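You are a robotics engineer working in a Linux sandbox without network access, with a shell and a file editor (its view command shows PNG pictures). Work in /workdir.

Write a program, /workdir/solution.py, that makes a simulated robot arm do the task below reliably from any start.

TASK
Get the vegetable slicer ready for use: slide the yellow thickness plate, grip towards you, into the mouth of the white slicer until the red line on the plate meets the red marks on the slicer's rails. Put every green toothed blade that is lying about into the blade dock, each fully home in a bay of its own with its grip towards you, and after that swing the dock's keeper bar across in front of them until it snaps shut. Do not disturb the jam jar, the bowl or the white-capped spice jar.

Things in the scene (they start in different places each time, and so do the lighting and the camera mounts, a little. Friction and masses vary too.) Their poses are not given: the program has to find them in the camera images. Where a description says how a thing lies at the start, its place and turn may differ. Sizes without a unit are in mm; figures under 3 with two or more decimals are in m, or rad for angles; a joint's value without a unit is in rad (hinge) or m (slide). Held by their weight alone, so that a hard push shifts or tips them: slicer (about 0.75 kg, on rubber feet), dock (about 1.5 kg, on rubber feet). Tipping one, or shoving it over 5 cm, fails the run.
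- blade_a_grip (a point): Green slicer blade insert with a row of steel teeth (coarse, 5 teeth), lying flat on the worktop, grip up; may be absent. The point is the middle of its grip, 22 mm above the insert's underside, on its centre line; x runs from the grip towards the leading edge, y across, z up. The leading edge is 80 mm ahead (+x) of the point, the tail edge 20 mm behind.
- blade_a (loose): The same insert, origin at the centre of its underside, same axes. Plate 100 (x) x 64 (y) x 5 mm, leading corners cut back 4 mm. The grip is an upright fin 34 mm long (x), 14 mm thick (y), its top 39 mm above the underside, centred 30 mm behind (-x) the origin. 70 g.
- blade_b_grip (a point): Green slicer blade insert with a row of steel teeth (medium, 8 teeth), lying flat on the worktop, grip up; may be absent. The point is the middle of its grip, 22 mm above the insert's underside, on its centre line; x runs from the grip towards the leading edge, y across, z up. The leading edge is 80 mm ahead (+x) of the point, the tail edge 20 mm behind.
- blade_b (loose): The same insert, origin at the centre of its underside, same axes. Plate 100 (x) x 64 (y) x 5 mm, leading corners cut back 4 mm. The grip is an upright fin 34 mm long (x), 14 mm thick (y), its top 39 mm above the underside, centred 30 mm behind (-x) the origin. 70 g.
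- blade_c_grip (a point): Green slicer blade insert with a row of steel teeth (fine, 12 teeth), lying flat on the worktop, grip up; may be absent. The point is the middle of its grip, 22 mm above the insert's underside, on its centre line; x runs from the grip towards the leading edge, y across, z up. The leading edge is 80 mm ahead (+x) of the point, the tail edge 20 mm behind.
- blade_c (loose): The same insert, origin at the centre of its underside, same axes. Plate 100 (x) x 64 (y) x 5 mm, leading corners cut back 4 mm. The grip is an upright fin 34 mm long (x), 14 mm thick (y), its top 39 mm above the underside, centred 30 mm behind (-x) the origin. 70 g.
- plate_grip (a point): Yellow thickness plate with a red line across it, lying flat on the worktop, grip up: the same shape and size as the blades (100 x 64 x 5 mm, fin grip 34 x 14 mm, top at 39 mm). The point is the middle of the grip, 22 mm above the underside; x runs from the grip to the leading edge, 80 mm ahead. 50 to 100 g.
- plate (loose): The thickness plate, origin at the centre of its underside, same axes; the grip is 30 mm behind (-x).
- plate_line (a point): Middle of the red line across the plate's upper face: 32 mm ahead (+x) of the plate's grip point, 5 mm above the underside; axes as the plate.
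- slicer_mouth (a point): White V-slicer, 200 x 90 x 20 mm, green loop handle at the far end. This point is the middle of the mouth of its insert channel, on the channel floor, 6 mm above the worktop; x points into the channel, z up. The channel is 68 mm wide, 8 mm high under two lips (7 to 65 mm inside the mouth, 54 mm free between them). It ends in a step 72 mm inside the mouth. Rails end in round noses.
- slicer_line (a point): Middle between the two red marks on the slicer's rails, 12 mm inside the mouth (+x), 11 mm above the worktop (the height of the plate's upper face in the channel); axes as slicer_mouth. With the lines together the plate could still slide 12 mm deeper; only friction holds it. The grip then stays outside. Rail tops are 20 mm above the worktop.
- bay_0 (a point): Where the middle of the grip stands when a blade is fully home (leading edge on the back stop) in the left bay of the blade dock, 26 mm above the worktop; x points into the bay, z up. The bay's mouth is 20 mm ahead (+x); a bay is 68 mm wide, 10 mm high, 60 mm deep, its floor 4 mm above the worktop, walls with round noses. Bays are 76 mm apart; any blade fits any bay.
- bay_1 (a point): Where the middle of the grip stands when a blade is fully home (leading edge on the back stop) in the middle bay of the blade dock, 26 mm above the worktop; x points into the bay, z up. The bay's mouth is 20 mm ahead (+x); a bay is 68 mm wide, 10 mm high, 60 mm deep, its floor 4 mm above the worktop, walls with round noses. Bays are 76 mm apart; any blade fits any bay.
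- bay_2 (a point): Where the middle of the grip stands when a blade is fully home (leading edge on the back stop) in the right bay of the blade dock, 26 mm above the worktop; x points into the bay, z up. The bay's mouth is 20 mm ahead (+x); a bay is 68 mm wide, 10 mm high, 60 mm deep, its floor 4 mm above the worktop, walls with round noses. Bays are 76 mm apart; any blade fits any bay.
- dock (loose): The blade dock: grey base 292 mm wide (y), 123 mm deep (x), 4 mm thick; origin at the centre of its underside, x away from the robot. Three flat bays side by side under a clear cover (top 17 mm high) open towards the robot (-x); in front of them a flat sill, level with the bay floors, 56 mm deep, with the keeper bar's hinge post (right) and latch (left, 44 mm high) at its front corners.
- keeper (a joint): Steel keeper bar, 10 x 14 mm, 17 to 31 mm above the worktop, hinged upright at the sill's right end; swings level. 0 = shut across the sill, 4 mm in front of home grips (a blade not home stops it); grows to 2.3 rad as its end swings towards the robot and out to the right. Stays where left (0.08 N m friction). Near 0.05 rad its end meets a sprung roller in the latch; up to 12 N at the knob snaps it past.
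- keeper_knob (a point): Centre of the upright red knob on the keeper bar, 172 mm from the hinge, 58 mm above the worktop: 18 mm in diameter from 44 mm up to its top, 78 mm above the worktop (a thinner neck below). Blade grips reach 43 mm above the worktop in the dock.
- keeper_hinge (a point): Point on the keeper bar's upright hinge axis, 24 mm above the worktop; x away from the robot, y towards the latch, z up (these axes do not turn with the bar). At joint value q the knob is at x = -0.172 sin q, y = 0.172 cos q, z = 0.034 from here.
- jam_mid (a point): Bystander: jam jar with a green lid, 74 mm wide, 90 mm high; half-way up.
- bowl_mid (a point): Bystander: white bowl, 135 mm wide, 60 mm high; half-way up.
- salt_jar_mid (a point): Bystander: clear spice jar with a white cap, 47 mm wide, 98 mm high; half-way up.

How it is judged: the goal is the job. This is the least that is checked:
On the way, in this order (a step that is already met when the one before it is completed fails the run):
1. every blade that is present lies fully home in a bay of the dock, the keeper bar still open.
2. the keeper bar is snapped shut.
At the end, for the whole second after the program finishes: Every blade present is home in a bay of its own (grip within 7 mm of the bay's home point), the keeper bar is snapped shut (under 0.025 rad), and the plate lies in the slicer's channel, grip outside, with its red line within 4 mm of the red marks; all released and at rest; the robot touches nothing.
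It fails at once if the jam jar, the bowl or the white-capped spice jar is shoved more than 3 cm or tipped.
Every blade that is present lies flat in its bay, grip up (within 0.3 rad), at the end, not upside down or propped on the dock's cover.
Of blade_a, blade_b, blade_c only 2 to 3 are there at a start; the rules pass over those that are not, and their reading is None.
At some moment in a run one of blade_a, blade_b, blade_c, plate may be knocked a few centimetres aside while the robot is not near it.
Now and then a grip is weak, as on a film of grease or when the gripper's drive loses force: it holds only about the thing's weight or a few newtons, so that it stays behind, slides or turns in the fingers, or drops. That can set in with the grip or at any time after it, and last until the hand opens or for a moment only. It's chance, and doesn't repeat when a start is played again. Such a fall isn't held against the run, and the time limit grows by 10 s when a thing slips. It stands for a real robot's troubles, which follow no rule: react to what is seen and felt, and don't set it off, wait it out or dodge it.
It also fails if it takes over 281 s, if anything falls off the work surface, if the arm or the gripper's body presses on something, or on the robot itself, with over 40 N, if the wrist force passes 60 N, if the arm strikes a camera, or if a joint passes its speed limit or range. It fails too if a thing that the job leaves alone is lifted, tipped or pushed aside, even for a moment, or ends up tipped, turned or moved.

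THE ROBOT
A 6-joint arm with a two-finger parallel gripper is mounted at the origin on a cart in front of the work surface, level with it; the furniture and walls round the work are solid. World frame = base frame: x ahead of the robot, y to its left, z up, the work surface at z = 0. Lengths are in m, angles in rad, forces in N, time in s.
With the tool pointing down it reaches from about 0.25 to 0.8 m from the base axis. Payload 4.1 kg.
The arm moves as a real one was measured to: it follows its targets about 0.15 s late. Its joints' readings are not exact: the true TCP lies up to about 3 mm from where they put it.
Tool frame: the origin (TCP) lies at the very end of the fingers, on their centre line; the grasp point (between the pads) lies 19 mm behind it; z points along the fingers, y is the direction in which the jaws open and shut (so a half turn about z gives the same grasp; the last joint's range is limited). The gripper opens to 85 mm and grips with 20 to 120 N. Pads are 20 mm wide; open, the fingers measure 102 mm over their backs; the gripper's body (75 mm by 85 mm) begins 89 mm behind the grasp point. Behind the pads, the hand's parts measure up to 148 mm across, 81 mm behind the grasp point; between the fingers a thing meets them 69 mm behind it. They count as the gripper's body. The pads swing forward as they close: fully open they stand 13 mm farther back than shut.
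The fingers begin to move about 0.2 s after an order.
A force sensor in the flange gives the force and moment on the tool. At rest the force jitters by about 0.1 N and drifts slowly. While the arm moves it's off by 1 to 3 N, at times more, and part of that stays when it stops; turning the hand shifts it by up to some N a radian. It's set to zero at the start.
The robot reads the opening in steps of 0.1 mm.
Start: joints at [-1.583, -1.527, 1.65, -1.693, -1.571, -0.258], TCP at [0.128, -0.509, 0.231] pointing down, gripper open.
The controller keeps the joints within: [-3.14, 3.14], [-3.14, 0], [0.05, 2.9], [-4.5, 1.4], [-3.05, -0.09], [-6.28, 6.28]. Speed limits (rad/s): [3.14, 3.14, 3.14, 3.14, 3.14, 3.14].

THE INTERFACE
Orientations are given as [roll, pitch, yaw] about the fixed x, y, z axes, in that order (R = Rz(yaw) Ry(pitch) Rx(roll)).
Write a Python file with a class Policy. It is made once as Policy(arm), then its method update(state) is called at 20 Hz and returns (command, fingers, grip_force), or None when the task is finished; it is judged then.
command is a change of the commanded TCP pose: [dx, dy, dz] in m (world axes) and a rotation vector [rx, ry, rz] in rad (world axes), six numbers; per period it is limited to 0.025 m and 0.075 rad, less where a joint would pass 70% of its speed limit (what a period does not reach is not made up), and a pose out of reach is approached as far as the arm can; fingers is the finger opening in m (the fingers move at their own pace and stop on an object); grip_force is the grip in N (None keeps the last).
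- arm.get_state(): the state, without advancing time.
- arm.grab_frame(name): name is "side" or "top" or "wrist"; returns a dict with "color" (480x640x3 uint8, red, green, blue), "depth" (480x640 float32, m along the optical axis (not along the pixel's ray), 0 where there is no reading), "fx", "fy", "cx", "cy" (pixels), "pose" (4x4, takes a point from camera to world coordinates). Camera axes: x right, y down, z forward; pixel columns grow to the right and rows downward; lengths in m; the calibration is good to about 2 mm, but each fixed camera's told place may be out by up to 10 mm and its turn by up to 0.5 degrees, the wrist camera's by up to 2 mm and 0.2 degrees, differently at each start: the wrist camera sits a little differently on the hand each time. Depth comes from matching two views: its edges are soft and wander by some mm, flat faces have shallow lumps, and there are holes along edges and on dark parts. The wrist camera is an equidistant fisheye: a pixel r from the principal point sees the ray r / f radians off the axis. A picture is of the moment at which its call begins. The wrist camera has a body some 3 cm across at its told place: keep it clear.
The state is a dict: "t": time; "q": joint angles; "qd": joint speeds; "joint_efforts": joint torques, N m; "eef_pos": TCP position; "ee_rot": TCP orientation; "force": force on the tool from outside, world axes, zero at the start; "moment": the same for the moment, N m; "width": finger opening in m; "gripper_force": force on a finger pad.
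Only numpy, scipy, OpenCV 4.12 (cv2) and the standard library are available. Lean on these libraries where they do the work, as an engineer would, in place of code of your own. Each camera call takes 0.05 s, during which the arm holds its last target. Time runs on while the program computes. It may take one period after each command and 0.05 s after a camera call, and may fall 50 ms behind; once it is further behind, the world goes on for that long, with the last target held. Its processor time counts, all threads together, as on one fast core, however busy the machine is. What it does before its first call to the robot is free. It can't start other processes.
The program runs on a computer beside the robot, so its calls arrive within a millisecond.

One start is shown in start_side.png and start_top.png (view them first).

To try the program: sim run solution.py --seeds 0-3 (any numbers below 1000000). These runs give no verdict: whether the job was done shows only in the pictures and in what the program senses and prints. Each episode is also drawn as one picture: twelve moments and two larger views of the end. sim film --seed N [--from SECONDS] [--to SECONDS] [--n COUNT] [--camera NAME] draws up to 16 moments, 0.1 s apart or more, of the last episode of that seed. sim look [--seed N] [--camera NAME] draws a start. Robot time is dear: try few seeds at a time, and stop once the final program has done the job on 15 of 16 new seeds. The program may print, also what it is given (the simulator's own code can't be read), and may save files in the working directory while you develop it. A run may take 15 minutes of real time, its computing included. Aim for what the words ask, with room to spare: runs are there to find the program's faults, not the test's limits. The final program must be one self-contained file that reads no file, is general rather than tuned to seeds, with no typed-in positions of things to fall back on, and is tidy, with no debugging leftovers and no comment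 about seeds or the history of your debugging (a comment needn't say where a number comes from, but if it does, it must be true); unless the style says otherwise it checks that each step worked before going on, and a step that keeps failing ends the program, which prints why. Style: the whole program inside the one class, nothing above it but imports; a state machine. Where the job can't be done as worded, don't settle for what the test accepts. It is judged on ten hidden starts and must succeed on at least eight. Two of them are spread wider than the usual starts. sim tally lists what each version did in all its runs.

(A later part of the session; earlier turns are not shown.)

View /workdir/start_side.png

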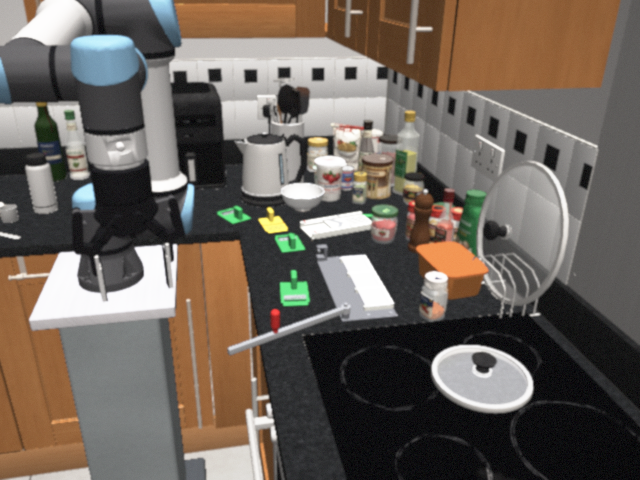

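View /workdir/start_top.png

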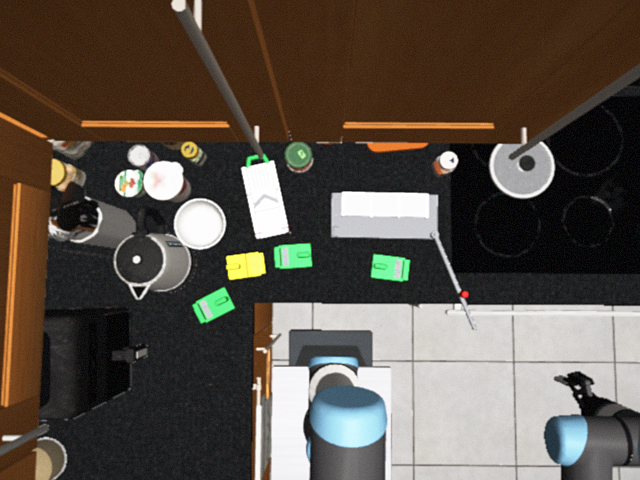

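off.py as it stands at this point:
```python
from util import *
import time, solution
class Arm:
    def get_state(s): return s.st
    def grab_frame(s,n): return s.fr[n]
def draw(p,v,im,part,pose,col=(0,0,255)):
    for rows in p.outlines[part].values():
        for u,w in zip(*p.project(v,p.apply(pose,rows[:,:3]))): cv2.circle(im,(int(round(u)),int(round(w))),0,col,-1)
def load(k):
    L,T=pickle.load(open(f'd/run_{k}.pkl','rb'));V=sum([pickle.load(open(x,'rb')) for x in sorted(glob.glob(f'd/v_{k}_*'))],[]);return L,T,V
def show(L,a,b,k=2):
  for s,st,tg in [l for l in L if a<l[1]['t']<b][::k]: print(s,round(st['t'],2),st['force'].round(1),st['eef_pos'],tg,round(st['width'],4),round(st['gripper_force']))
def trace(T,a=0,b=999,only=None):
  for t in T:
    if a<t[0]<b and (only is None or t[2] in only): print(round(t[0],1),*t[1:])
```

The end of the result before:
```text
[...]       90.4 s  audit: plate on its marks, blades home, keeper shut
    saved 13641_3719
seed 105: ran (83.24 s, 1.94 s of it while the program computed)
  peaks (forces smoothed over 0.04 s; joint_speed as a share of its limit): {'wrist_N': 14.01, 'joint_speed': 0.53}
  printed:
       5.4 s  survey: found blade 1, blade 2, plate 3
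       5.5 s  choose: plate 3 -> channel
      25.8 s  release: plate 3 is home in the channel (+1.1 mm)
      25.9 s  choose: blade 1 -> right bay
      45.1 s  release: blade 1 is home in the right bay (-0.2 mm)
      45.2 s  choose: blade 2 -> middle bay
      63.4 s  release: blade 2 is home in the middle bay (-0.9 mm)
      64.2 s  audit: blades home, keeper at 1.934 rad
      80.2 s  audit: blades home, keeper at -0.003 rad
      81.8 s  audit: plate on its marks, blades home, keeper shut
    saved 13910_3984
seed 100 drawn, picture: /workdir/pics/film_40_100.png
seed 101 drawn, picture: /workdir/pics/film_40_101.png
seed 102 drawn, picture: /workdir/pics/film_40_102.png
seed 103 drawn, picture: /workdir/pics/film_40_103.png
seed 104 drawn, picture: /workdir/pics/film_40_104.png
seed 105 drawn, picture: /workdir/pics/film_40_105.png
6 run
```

```bash
cd /workdir; python3 -c "
from off import *
L,T,V=load('13953_4178');trace(T,54,69);show(L,57,62,3)
ims=[v[3]['color'][...,::-1] for v in V if 55<v[2]['t']<69][-3:]
L,T,V=load('13941_3945');trace(T,55,69)
ims+=[v[3]['color'][...,::-1] for v in V if 55<v[2]['t']<69][-3:]
L,T,V=load('13641_3719');trace(T,15,33)
L,T,V=load('14049_3879');trace(T,24,25);trace(T,42,50);trace(T,68,90);show(L,46,48,3)
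ims+=[v[3]['color'][...,::-1] for v in V if 43<v[2]['t']<50 and v[1]=='wrist'][:6]
print(len(ims));ims+=[ims[0]*0]*3
cv2.imwrite('pics/a.png',np.vstack([np.hstack(ims[3*r:3*r+3]) for r in range(4)]))"
```

View /workdir/pics/a.png

```text
55.7 align grasp True [-0.0001 -0.0008 -0.0116 -0.0009 -0.0012  0.0057] [-0.0741 -0.0001  0.0078  0.0032 -0.0001 -0.0009]
55.7 align slicer True [0.6078 0.2402 0.     0.     0.     0.2343]
56.5 align grasp True [-0.0001 -0.0009 -0.0115 -0.0023  0.0003  0.0064] [-0.0741 -0.      0.0053 -0.0012  0.0017  0.0007]
56.5 align slicer True [0.6078 0.2402 0.     0.     0.     0.2338]
57.2 align grasp True [-0.0001 -0.0009 -0.0116 -0.0019 -0.0016  0.0057] [-0.0741  0.      0.0013  0.0003 -0.0017 -0.0007]
57.2 align slicer True [0.6079 0.2402 0.     0.     0.     0.2337]
60.0 slide slicer True [0.6125 0.2412 0.     0.     0.     0.2333]
60.0 slide grasp True [-0.0003 -0.0008 -0.0115 -0.0021 -0.0015  0.005 ] [-0.0491  0.0001  0.0012 -0.0001  0.0002 -0.0004]
60.3 back_out grasp True [-0.0003 -0.0008 -0.0115 -0.0026 -0.0011  0.0046] [-0.049   0.0001  0.0012 -0.0006  0.0006 -0.0008]
62.3 align grasp True [-0.0001 -0.0009 -0.0116 -0.0039 -0.0016  0.0058] [-0.0737 -0.      0.0013 -0.0015 -0.0003  0.0012]
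62.3 align slicer True [0.6079 0.2401 0.     0.     0.     0.2338]
63.1 align grasp True [-0.0001 -0.0009 -0.0116 -0.0005 -0.0038  0.0058] [-0.074  -0.      0.0012  0.0034 -0.0021  0.    ]
63.1 align slicer True [0.6079 0.2402 0.     0.     0.     0.2341]
65.8 slide slicer True [0.6124 0.2412 0.     0.     0.     0.2333]
65.8 slide grasp True [-0.0003 -0.0008 -0.0115 -0.0014 -0.0004  0.0046] [-0.0491  0.0001  0.0013 -0.0007  0.0035 -0.0004]
66.1 back_out grasp True [-0.0003 -0.0008 -0.0116  0.0019 -0.0022  0.0044] [-0.0489  0.0001  0.0012  0.0027  0.0015 -0.0005]
68.1 align grasp True [-0.0001 -0.0008 -0.0115 -0.0002 -0.002   0.0057] [-0.0738 -0.      0.0013 -0.0022  0.0004  0.0012]
68.1 align slicer True [0.6079 0.2401 0.     0.     0.     0.2342]
68.9 align grasp True [-0.0001 -0.0009 -0.0115 -0.0024 -0.0005  0.0058] [-0.0739 -0.      0.0013 -0.0026  0.0018  0.0002]
68.9 align slicer True [0.6079 0.2402 0.     0.     0.     0.2349]
align 57.02 [ 0.3 -0.4 -0. ] [0.5162 0.2194 0.0201] [ 0.5162  0.2194  0.0193 -0.004  -0.0002  0.2273] 0.0107 60
align 57.17 [ 0.4 -0.5 -0.2] [0.5162 0.2194 0.0193] [ 0.5162  0.2194  0.0193 -0.004  -0.0002  0.2273] 0.0107 60
slide 57.37 [ 0.  -0.4 -0.2] [0.5161 0.2194 0.0192] [ 0.5176  0.2197  0.0193 -0.0043  0.0016  0.2279] 0.0107 60
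slide 57.52 [ 0.2 -0.2 -0.6] [0.5172 0.2196 0.0193] [ 0.5198  0.2202  0.0193 -0.0043  0.0016  0.2279] 0.0107 60
slide 57.72 [-0.2 -0.6 -0.3] [0.5193 0.2201 0.0193] [ 0.5219  0.2207  0.0193 -0.0043  0.0016  0.2279] 0.0107 60
slide 57.92 [-0.6 -0.4 -1.2] [0.5218 0.2207 0.0193] [ 0.5241  0.2212  0.0193 -0.0043  0.0016  0.2279] 0.0107 60
slide 58.07 [-0.4 -0.5 -0.5] [0.5235 0.2211 0.0193] [ 0.5262  0.2217  0.0193 -0.0043  0.0016  0.2279] 0.0107 60
slide 58.27 [-0.4 -0.4 -0.4] [0.5259 0.2216 0.0193] [ 0.5284  0.2222  0.0193 -0.0043  0.0016  0.2279] 0.0107 60
slide 58.42 [-0.3 -0.6 -0.8] [0.5277 0.2221 0.0193] [ 0.5305  0.2227  0.0193 -0.0043  0.0016  0.2279] 0.0107 60
slide 58.62 [-0.7 -0.8 -1. ] [0.53   0.2226 0.0193] [ 0.5326  0.2232  0.0193 -0.0043  0.0016  0.2279] 0.0107 60
slide 58.82 [-0.3 -0.4 -1. ] [0.5326 0.2232 0.0193] [ 0.5348  0.2238  0.0193 -0.0043  0.0016  0.2279] 0.0107 60
slide 58.97 [-0.6 -0.2 -0.8] [0.5342 0.2236 0.0193] [ 0.5369  0.2243  0.0193 -0.0043  0.0016  0.2279] 0.0107 60
slide 59.17 [-0.4 -0.5 -0.4] [0.5366 0.2242 0.0193] [ 0.5391  0.2248  0.0193 -0.0043  0.0016  0.2279] 0.0107 60
slide 59.32 [-0.1 -0.5 -0.6] [0.5384 0.2246 0.0193] [ 0.5412  0.2253  0.0193 -0.0043  0.0016  0.2279] 0.0107 60
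slide 59.52 [-0.4 -0.5 -0.6] [0.5407 0.2252 0.0193] [ 0.5434  0.2258  0.0193 -0.0043  0.0016  0.2279] 0.0107 60
slide 59.72 [-0.7 -0.6 -0.8] [0.5433 0.2258 0.0193] [ 0.5455  0.2263  0.0193 -0.0043  0.0016  0.2279] 0.0107 60
slide 59.87 [-0.4 -0.5 -0.8] [0.5448 0.2261 0.0193] [ 0.5455  0.2263  0.0193 -0.0043  0.0016  0.2279] 0.0107 60
back_out 60.02 [-0.2 -0.6 -0.6] [0.5454 0.2263 0.0193] [ 0.5455  0.2263  0.0193 -0.0043  0.0016  0.2279] 0.0107 60
back_out 60.22 [-0.3 -0.4 -0.9] [0.5455 0.2263 0.0193] [ 0.5455  0.2263  0.0193 -0.0043  0.0016  0.2279] 0.0107 60
back_out 60.42 [-0.5 -0.3 -0.9] [0.5454 0.2263 0.0193] [ 0.5442  0.226   0.0193 -0.0041  0.0014  0.2283] 0.0107 60
back_out 60.57 [ 0.1  0.  -0.5] [0.5445 0.226  0.0193] [ 0.543   0.2256  0.0193 -0.0038  0.0012  0.2286] 0.0107 60
back_out 60.72 [-0.2 -0.5 -0.5] [0.5433 0.2257 0.0193] [ 0.5425  0.2255  0.0193 -0.0037  0.0011  0.2288] 0.0107 60
back_out 60.87 [ 0.3 -0.4 -0.3] [0.5426 0.2255 0.0193] [ 0.5425  0.2255  0.0193 -0.0037  0.0011  0.2288] 0.0107 60
back_out 61.02 [ 0.6 -0.5 -0.9] [0.5423 0.2254 0.0193] [ 0.5398  0.2248  0.0193 -0.0037  0.0011  0.2288] 0.0107 60
back_out 61.17 [ 0.3 -0.5 -1. ] [0.5404 0.225  0.0193] [ 0.537   0.2242  0.0193 -0.0037  0.0011  0.2288] 0.0107 60
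back_out 61.32 [ 0.3 -0.  -0.7] [0.5377 0.2244 0.0193] [ 0.5342  0.2235  0.0193 -0.0037  0.0011  0.2288] 0.0107 60
back_out 61.47 [ 0.1 -0.4 -0.9] [0.5349 0.2237 0.0193] [ 0.5314  0.2228  0.0193 -0.0037  0.0011  0.2288] 0.0107 60
back_out 61.62 [ 0.9 -0.2 -0.2] [0.5321 0.223  0.0193] [ 0.5286  0.2222  0.0193 -0.0037  0.0011  0.2288] 0.0107 60
back_out 61.77 [ 0.4 -0.3 -0.9] [0.5293 0.2224 0.0193] [ 0.5258  0.2215  0.0193 -0.0037  0.0011  0.2288] 0.0107 60
back_out 61.92 [ 0.9 -0.4 -1. ] [0.5265 0.2217 0.0193] [ 0.523   0.2208  0.0193 -0.0037  0.0011  0.2288] 0.0107 60
56.0 align grasp True [ 0.0001 -0.002  -0.0115  0.0007  0.0002  0.009 ] [-0.0742 -0.      0.0078  0.0075 -0.0025  0.0003]
56.0 align slicer True [0.5518 0.1899 0.     0.     0.     0.2535]
56.7 align grasp True [ 0.     -0.002  -0.0115  0.0009  0.0007  0.0088] [-0.0741  0.      0.0053  0.0007  0.0006 -0.0002]
56.7 align slicer True [0.5518 0.1898 0.     0.     0.     0.2537]
57.4 align grasp True [ 0.0001 -0.002  -0.0117 -0.0002 -0.0019  0.0092] [-0.0741  0.      0.0012 -0.001  -0.0023  0.0004]
57.4 align slicer True [0.5518 0.1898 0.     0.     0.     0.255 ]
60.2 slide slicer True [0.5486 0.1889 0.     0.     0.     0.2539]
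60.2 slide grasp True [-0.     -0.002  -0.0115  0.0006  0.0016  0.0091] [-0.0409 -0.      0.0012  0.0006  0.0039  0.0009]
60.5 back_out grasp True [-0.     -0.002  -0.0116 -0.0017 -0.0005  0.0089] [-0.0408 -0.      0.0012 -0.0017  0.0017  0.0007]
62.9 align grasp True [ 0.0001 -0.002  -0.0115 -0.001   0.0006  0.0087] [-0.0739 -0.      0.0014  0.0006  0.0013 -0.0002]
62.9 align slicer True [0.5518 0.1898 0.     0.     0.     0.2536]
63.5 align grasp True [ 0.     -0.002  -0.0115 -0.0009  0.0019  0.009 ] [-0.0742  0.      0.0012  0.0004  0.0014  0.0004]
63.5 align slicer True [0.5518 0.1899 0.     0.     0.     0.2532]
66.3 slide slicer True [0.5486 0.189  0.     0.     0.     0.2526]
66.3 slide grasp True [-0.     -0.002  -0.0116 -0.0003  0.0005  0.0088] [-0.0409  0.      0.001   0.0007 -0.001   0.0004]
66.6 back_out grasp True [-0.     -0.002  -0.0115 -0.0009  0.0012  0.009 ] [-0.0408  0.      0.0011  0.0001 -0.0004  0.0006]
69.0 align grasp True [ 0.     -0.002  -0.0115 -0.0003  0.0002  0.0091] [-0.0738  0.      0.0014  0.0007 -0.001   0.    ]
69.0 align slicer True [0.5518 0.1898 0.     0.     0.     0.2533]
16.7 align grasp True [-0.0003 -0.0008 -0.0116  0.0006 -0.0016  0.0068] [-0.0743 -0.0001  0.0082  0.005   0.0009  0.0004]
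16.7 align slicer True [0.581  0.2044 0.     0.     0.     0.2001]
17.5 align grasp True [-0.0003 -0.0008 -0.0115 -0.0001  0.      0.0068] [-0.0741 -0.      0.0054 -0.0006  0.0019  0.    ]
17.5 align slicer True [0.5809 0.2045 0.     0.     0.     0.1992]
18.2 align grasp True [-0.0003 -0.0008 -0.0115 -0.0001  0.0002  0.006 ] [-0.0741 -0.      0.0014 -0.0002  0.0004 -0.0007]
18.2 align slicer True [0.581  0.2046 0.     0.     0.     0.2002]
21.0 slide slicer True [0.5776 0.2041 0.     0.     0.     0.1941]
21.0 slide grasp True [-0.0003 -0.0008 -0.0115 -0.0008  0.0001  0.0062] [-0.0408 -0.0006  0.0012 -0.0006 -0.      0.0062]
21.2 back_out grasp True [-0.0004 -0.0007 -0.0115  0.0001  0.      0.0053] [-0.0408 -0.0006  0.0011  0.0003  0.      0.0053]
23.6 align grasp True [-0.0003 -0.0007 -0.0116 -0.0011 -0.0028  0.0062] [-0.0738 -0.      0.0013 -0.0011 -0.0029  0.0009]
23.6 align slicer True [0.581  0.2045 0.     0.     0.     0.2006]
24.2 align grasp True [-0.0003 -0.0008 -0.0116 -0.0013 -0.001   0.006 ] [-0.0742  0.      0.0013 -0.0005  0.0018 -0.0005]
24.2 align slicer True [0.5809 0.2045 0.     0.     0.     0.1995]
27.0 slide slicer True [0.5809 0.2044 0.     0.     0.     0.2002]
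27.0 slide grasp True [-0.0003 -0.0007 -0.0116  0.001  -0.0022  0.0053] [-0.0441  0.0002  0.0012  0.0023 -0.0009 -0.0015]
30.1 slide slicer True [0.5809 0.2041 0.     0.     0.     0.2003]
30.1 slide grasp True [-0.0003 -0.0007 -0.0116 -0.001  -0.0024  0.0061] [ 0.0008  0.0003  0.0011 -0.0018  0.0002  0.0007]
32.4 release slicer True [0.5808 0.2039 0.     0.     0.     0.1996]
32.4 release inspect [('plate 3', 'channel', array([ 0.0013,  0.0002,  0.0003,  0.0018, -0.0046, -0.0032]))]
24.1 release dock True [ 0.5813 -0.1359  0.      0.      0.      0.0001]
24.1 release inspect [('blade 1', 'right bay', array([ 0.0001,  0.0017,  0.0004, -0.0007,  0.009 , -0.0039]))]
43.4 release dock True [ 0.5813 -0.1359  0.      0.      0.     -0.0019]
43.4 release inspect [('blade 1', None, array([-0.0319, -0.0105,  0.0004, -0.0005,  0.0023,  0.1928])), ('blade 2', 'middle bay', array([ 0.0002,  0.0008,  0.0003, -0.003 , -0.0011, -0.0023]))]
47.4 pick grasp False [-0.0002  0.0001 -0.0114  0.0006  0.0005 -0.0001] [-0.0319 -0.0113  0.0003  0.0013 -0.0008  0.1918]
49.5 release dock True [ 0.5811 -0.1359  0.      0.      0.     -0.0004]
49.5 release inspect [('blade 2', 'middle bay', array([ 0.0003,  0.0009,  0.0003,  0.0014, -0.0021, -0.0042]))]
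68.6 release slicer True [0.5151 0.1821 0.     0.     0.     0.1912]
68.6 release inspect [('plate 3', 'channel', array([ 0.0012,  0.0003,  0.0003,  0.0004, -0.0019, -0.0008]))]
74.2 pick grasp False [-0.0002 -0.0003 -0.0114 -0.0003  0.0006 -0.0006] [-0.0317 -0.013   0.0003 -0.0003 -0.001   0.1939]
76.3 release dock True [ 0.5812 -0.1358  0.      0.      0.     -0.0009]
76.3 release inspect [('blade 2', 'middle bay', array([ 0.0001,  0.0003,  0.0003,  0.0005,  0.0042, -0.0003]))]
80.5 pick grasp False [-0.0002 -0.0003 -0.0114 -0.0004  0.0007 -0.0006] [-0.0311 -0.0143  0.0003  0.0002 -0.0006  0.2192]
82.6 release dock True [ 0.5811 -0.1359  0.      0.      0.      0.0004]
82.6 release inspect [('blade 2', 'middle bay', array([ 0.0003,  0.0003,  0.0003, -0.0014, -0.0058, -0.0034]))]
86.9 pick grasp False [-0.0003 -0.0003 -0.0113 -0.0004  0.0008 -0.0007] [-0.0305 -0.0155  0.0004  0.0016 -0.0014  0.2483]
pick 46.03 [-2.5 -4.7  0.6] [ 0.5238 -0.223   0.0426] [ 0.5237 -0.223   0.0329 -0.0036  0.0033  0.1899] 0.0259 0
pick 46.18 [-2.3 -4.   0.3] [ 0.5237 -0.223   0.0351] [ 0.5237 -0.223   0.0262 -0.0036  0.0033  0.1899] 0.0259 0
pick 46.33 [-2.3 -4.9  0.2] [ 0.5237 -0.223   0.0282] [ 0.5237 -0.2231  0.0212 -0.0036  0.0033  0.1899] 0.0259 0
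pick 46.48 [-2.2 -4.6  0.6] [ 0.5237 -0.223   0.0227] [ 0.5237 -0.2231  0.0186 -0.0036  0.0033  0.1899] 0.0259 0
pick 46.63 [-2.5 -4.2  0.7] [ 0.5236 -0.2231  0.0194] [ 0.5237 -0.2231  0.0184 -0.0036  0.0033  0.1899] 0.0259 0
pick 46.78 [-2.3 -4.4  0.7] [ 0.5237 -0.2231  0.0185] [ 0.5237 -0.2231  0.0184 -0.0036  0.0033  0.1899] 0.0259 0
pick 46.93 [-2.4 -4.6  0.6] [ 0.5237 -0.2231  0.0184] [ 0.5237 -0.2231  0.0184 -0.0036  0.0033  0.1899] 0.0259 0
pick 47.08 [-3.5 -4.1  9.7] [ 0.5237 -0.2231  0.0184] [ 0.5237 -0.2231  0.0184 -0.0036  0.0033  0.1899] 0.0128 20
pick 47.23 [-2.8 -3.7  4.5] [ 0.5239 -0.2232  0.0187] [ 0.5237 -0.2231  0.0184 -0.0036  0.0033  0.1899] 0.0106 61
release 47.38 [-3.  -3.6  4.7] [ 0.5239 -0.2232  0.0187] [ 0.5237 -0.2231  0.0184 -0.0036  0.0033  0.1899] 0.0106 61
release 47.58 [-2.6 -3.7  4.7] [ 0.5239 -0.2232  0.0187] [ 0.5237 -0.2231  0.0184 -0.0036  0.0033  0.1899] 0.0106 61
release 47.73 [-2.1 -4.1  0.4] [ 0.5237 -0.2231  0.0184] [ 0.5237 -0.2231  0.0184 -0.0036  0.0033  0.1899] 0.024 0
release 47.88 [-2.1 -4.3  0.5] [ 0.5237 -0.2231  0.0184] [ 0.5237 -0.2231  0.0184 -0.0036  0.0033  0.1899] 0.0259 0
11
```

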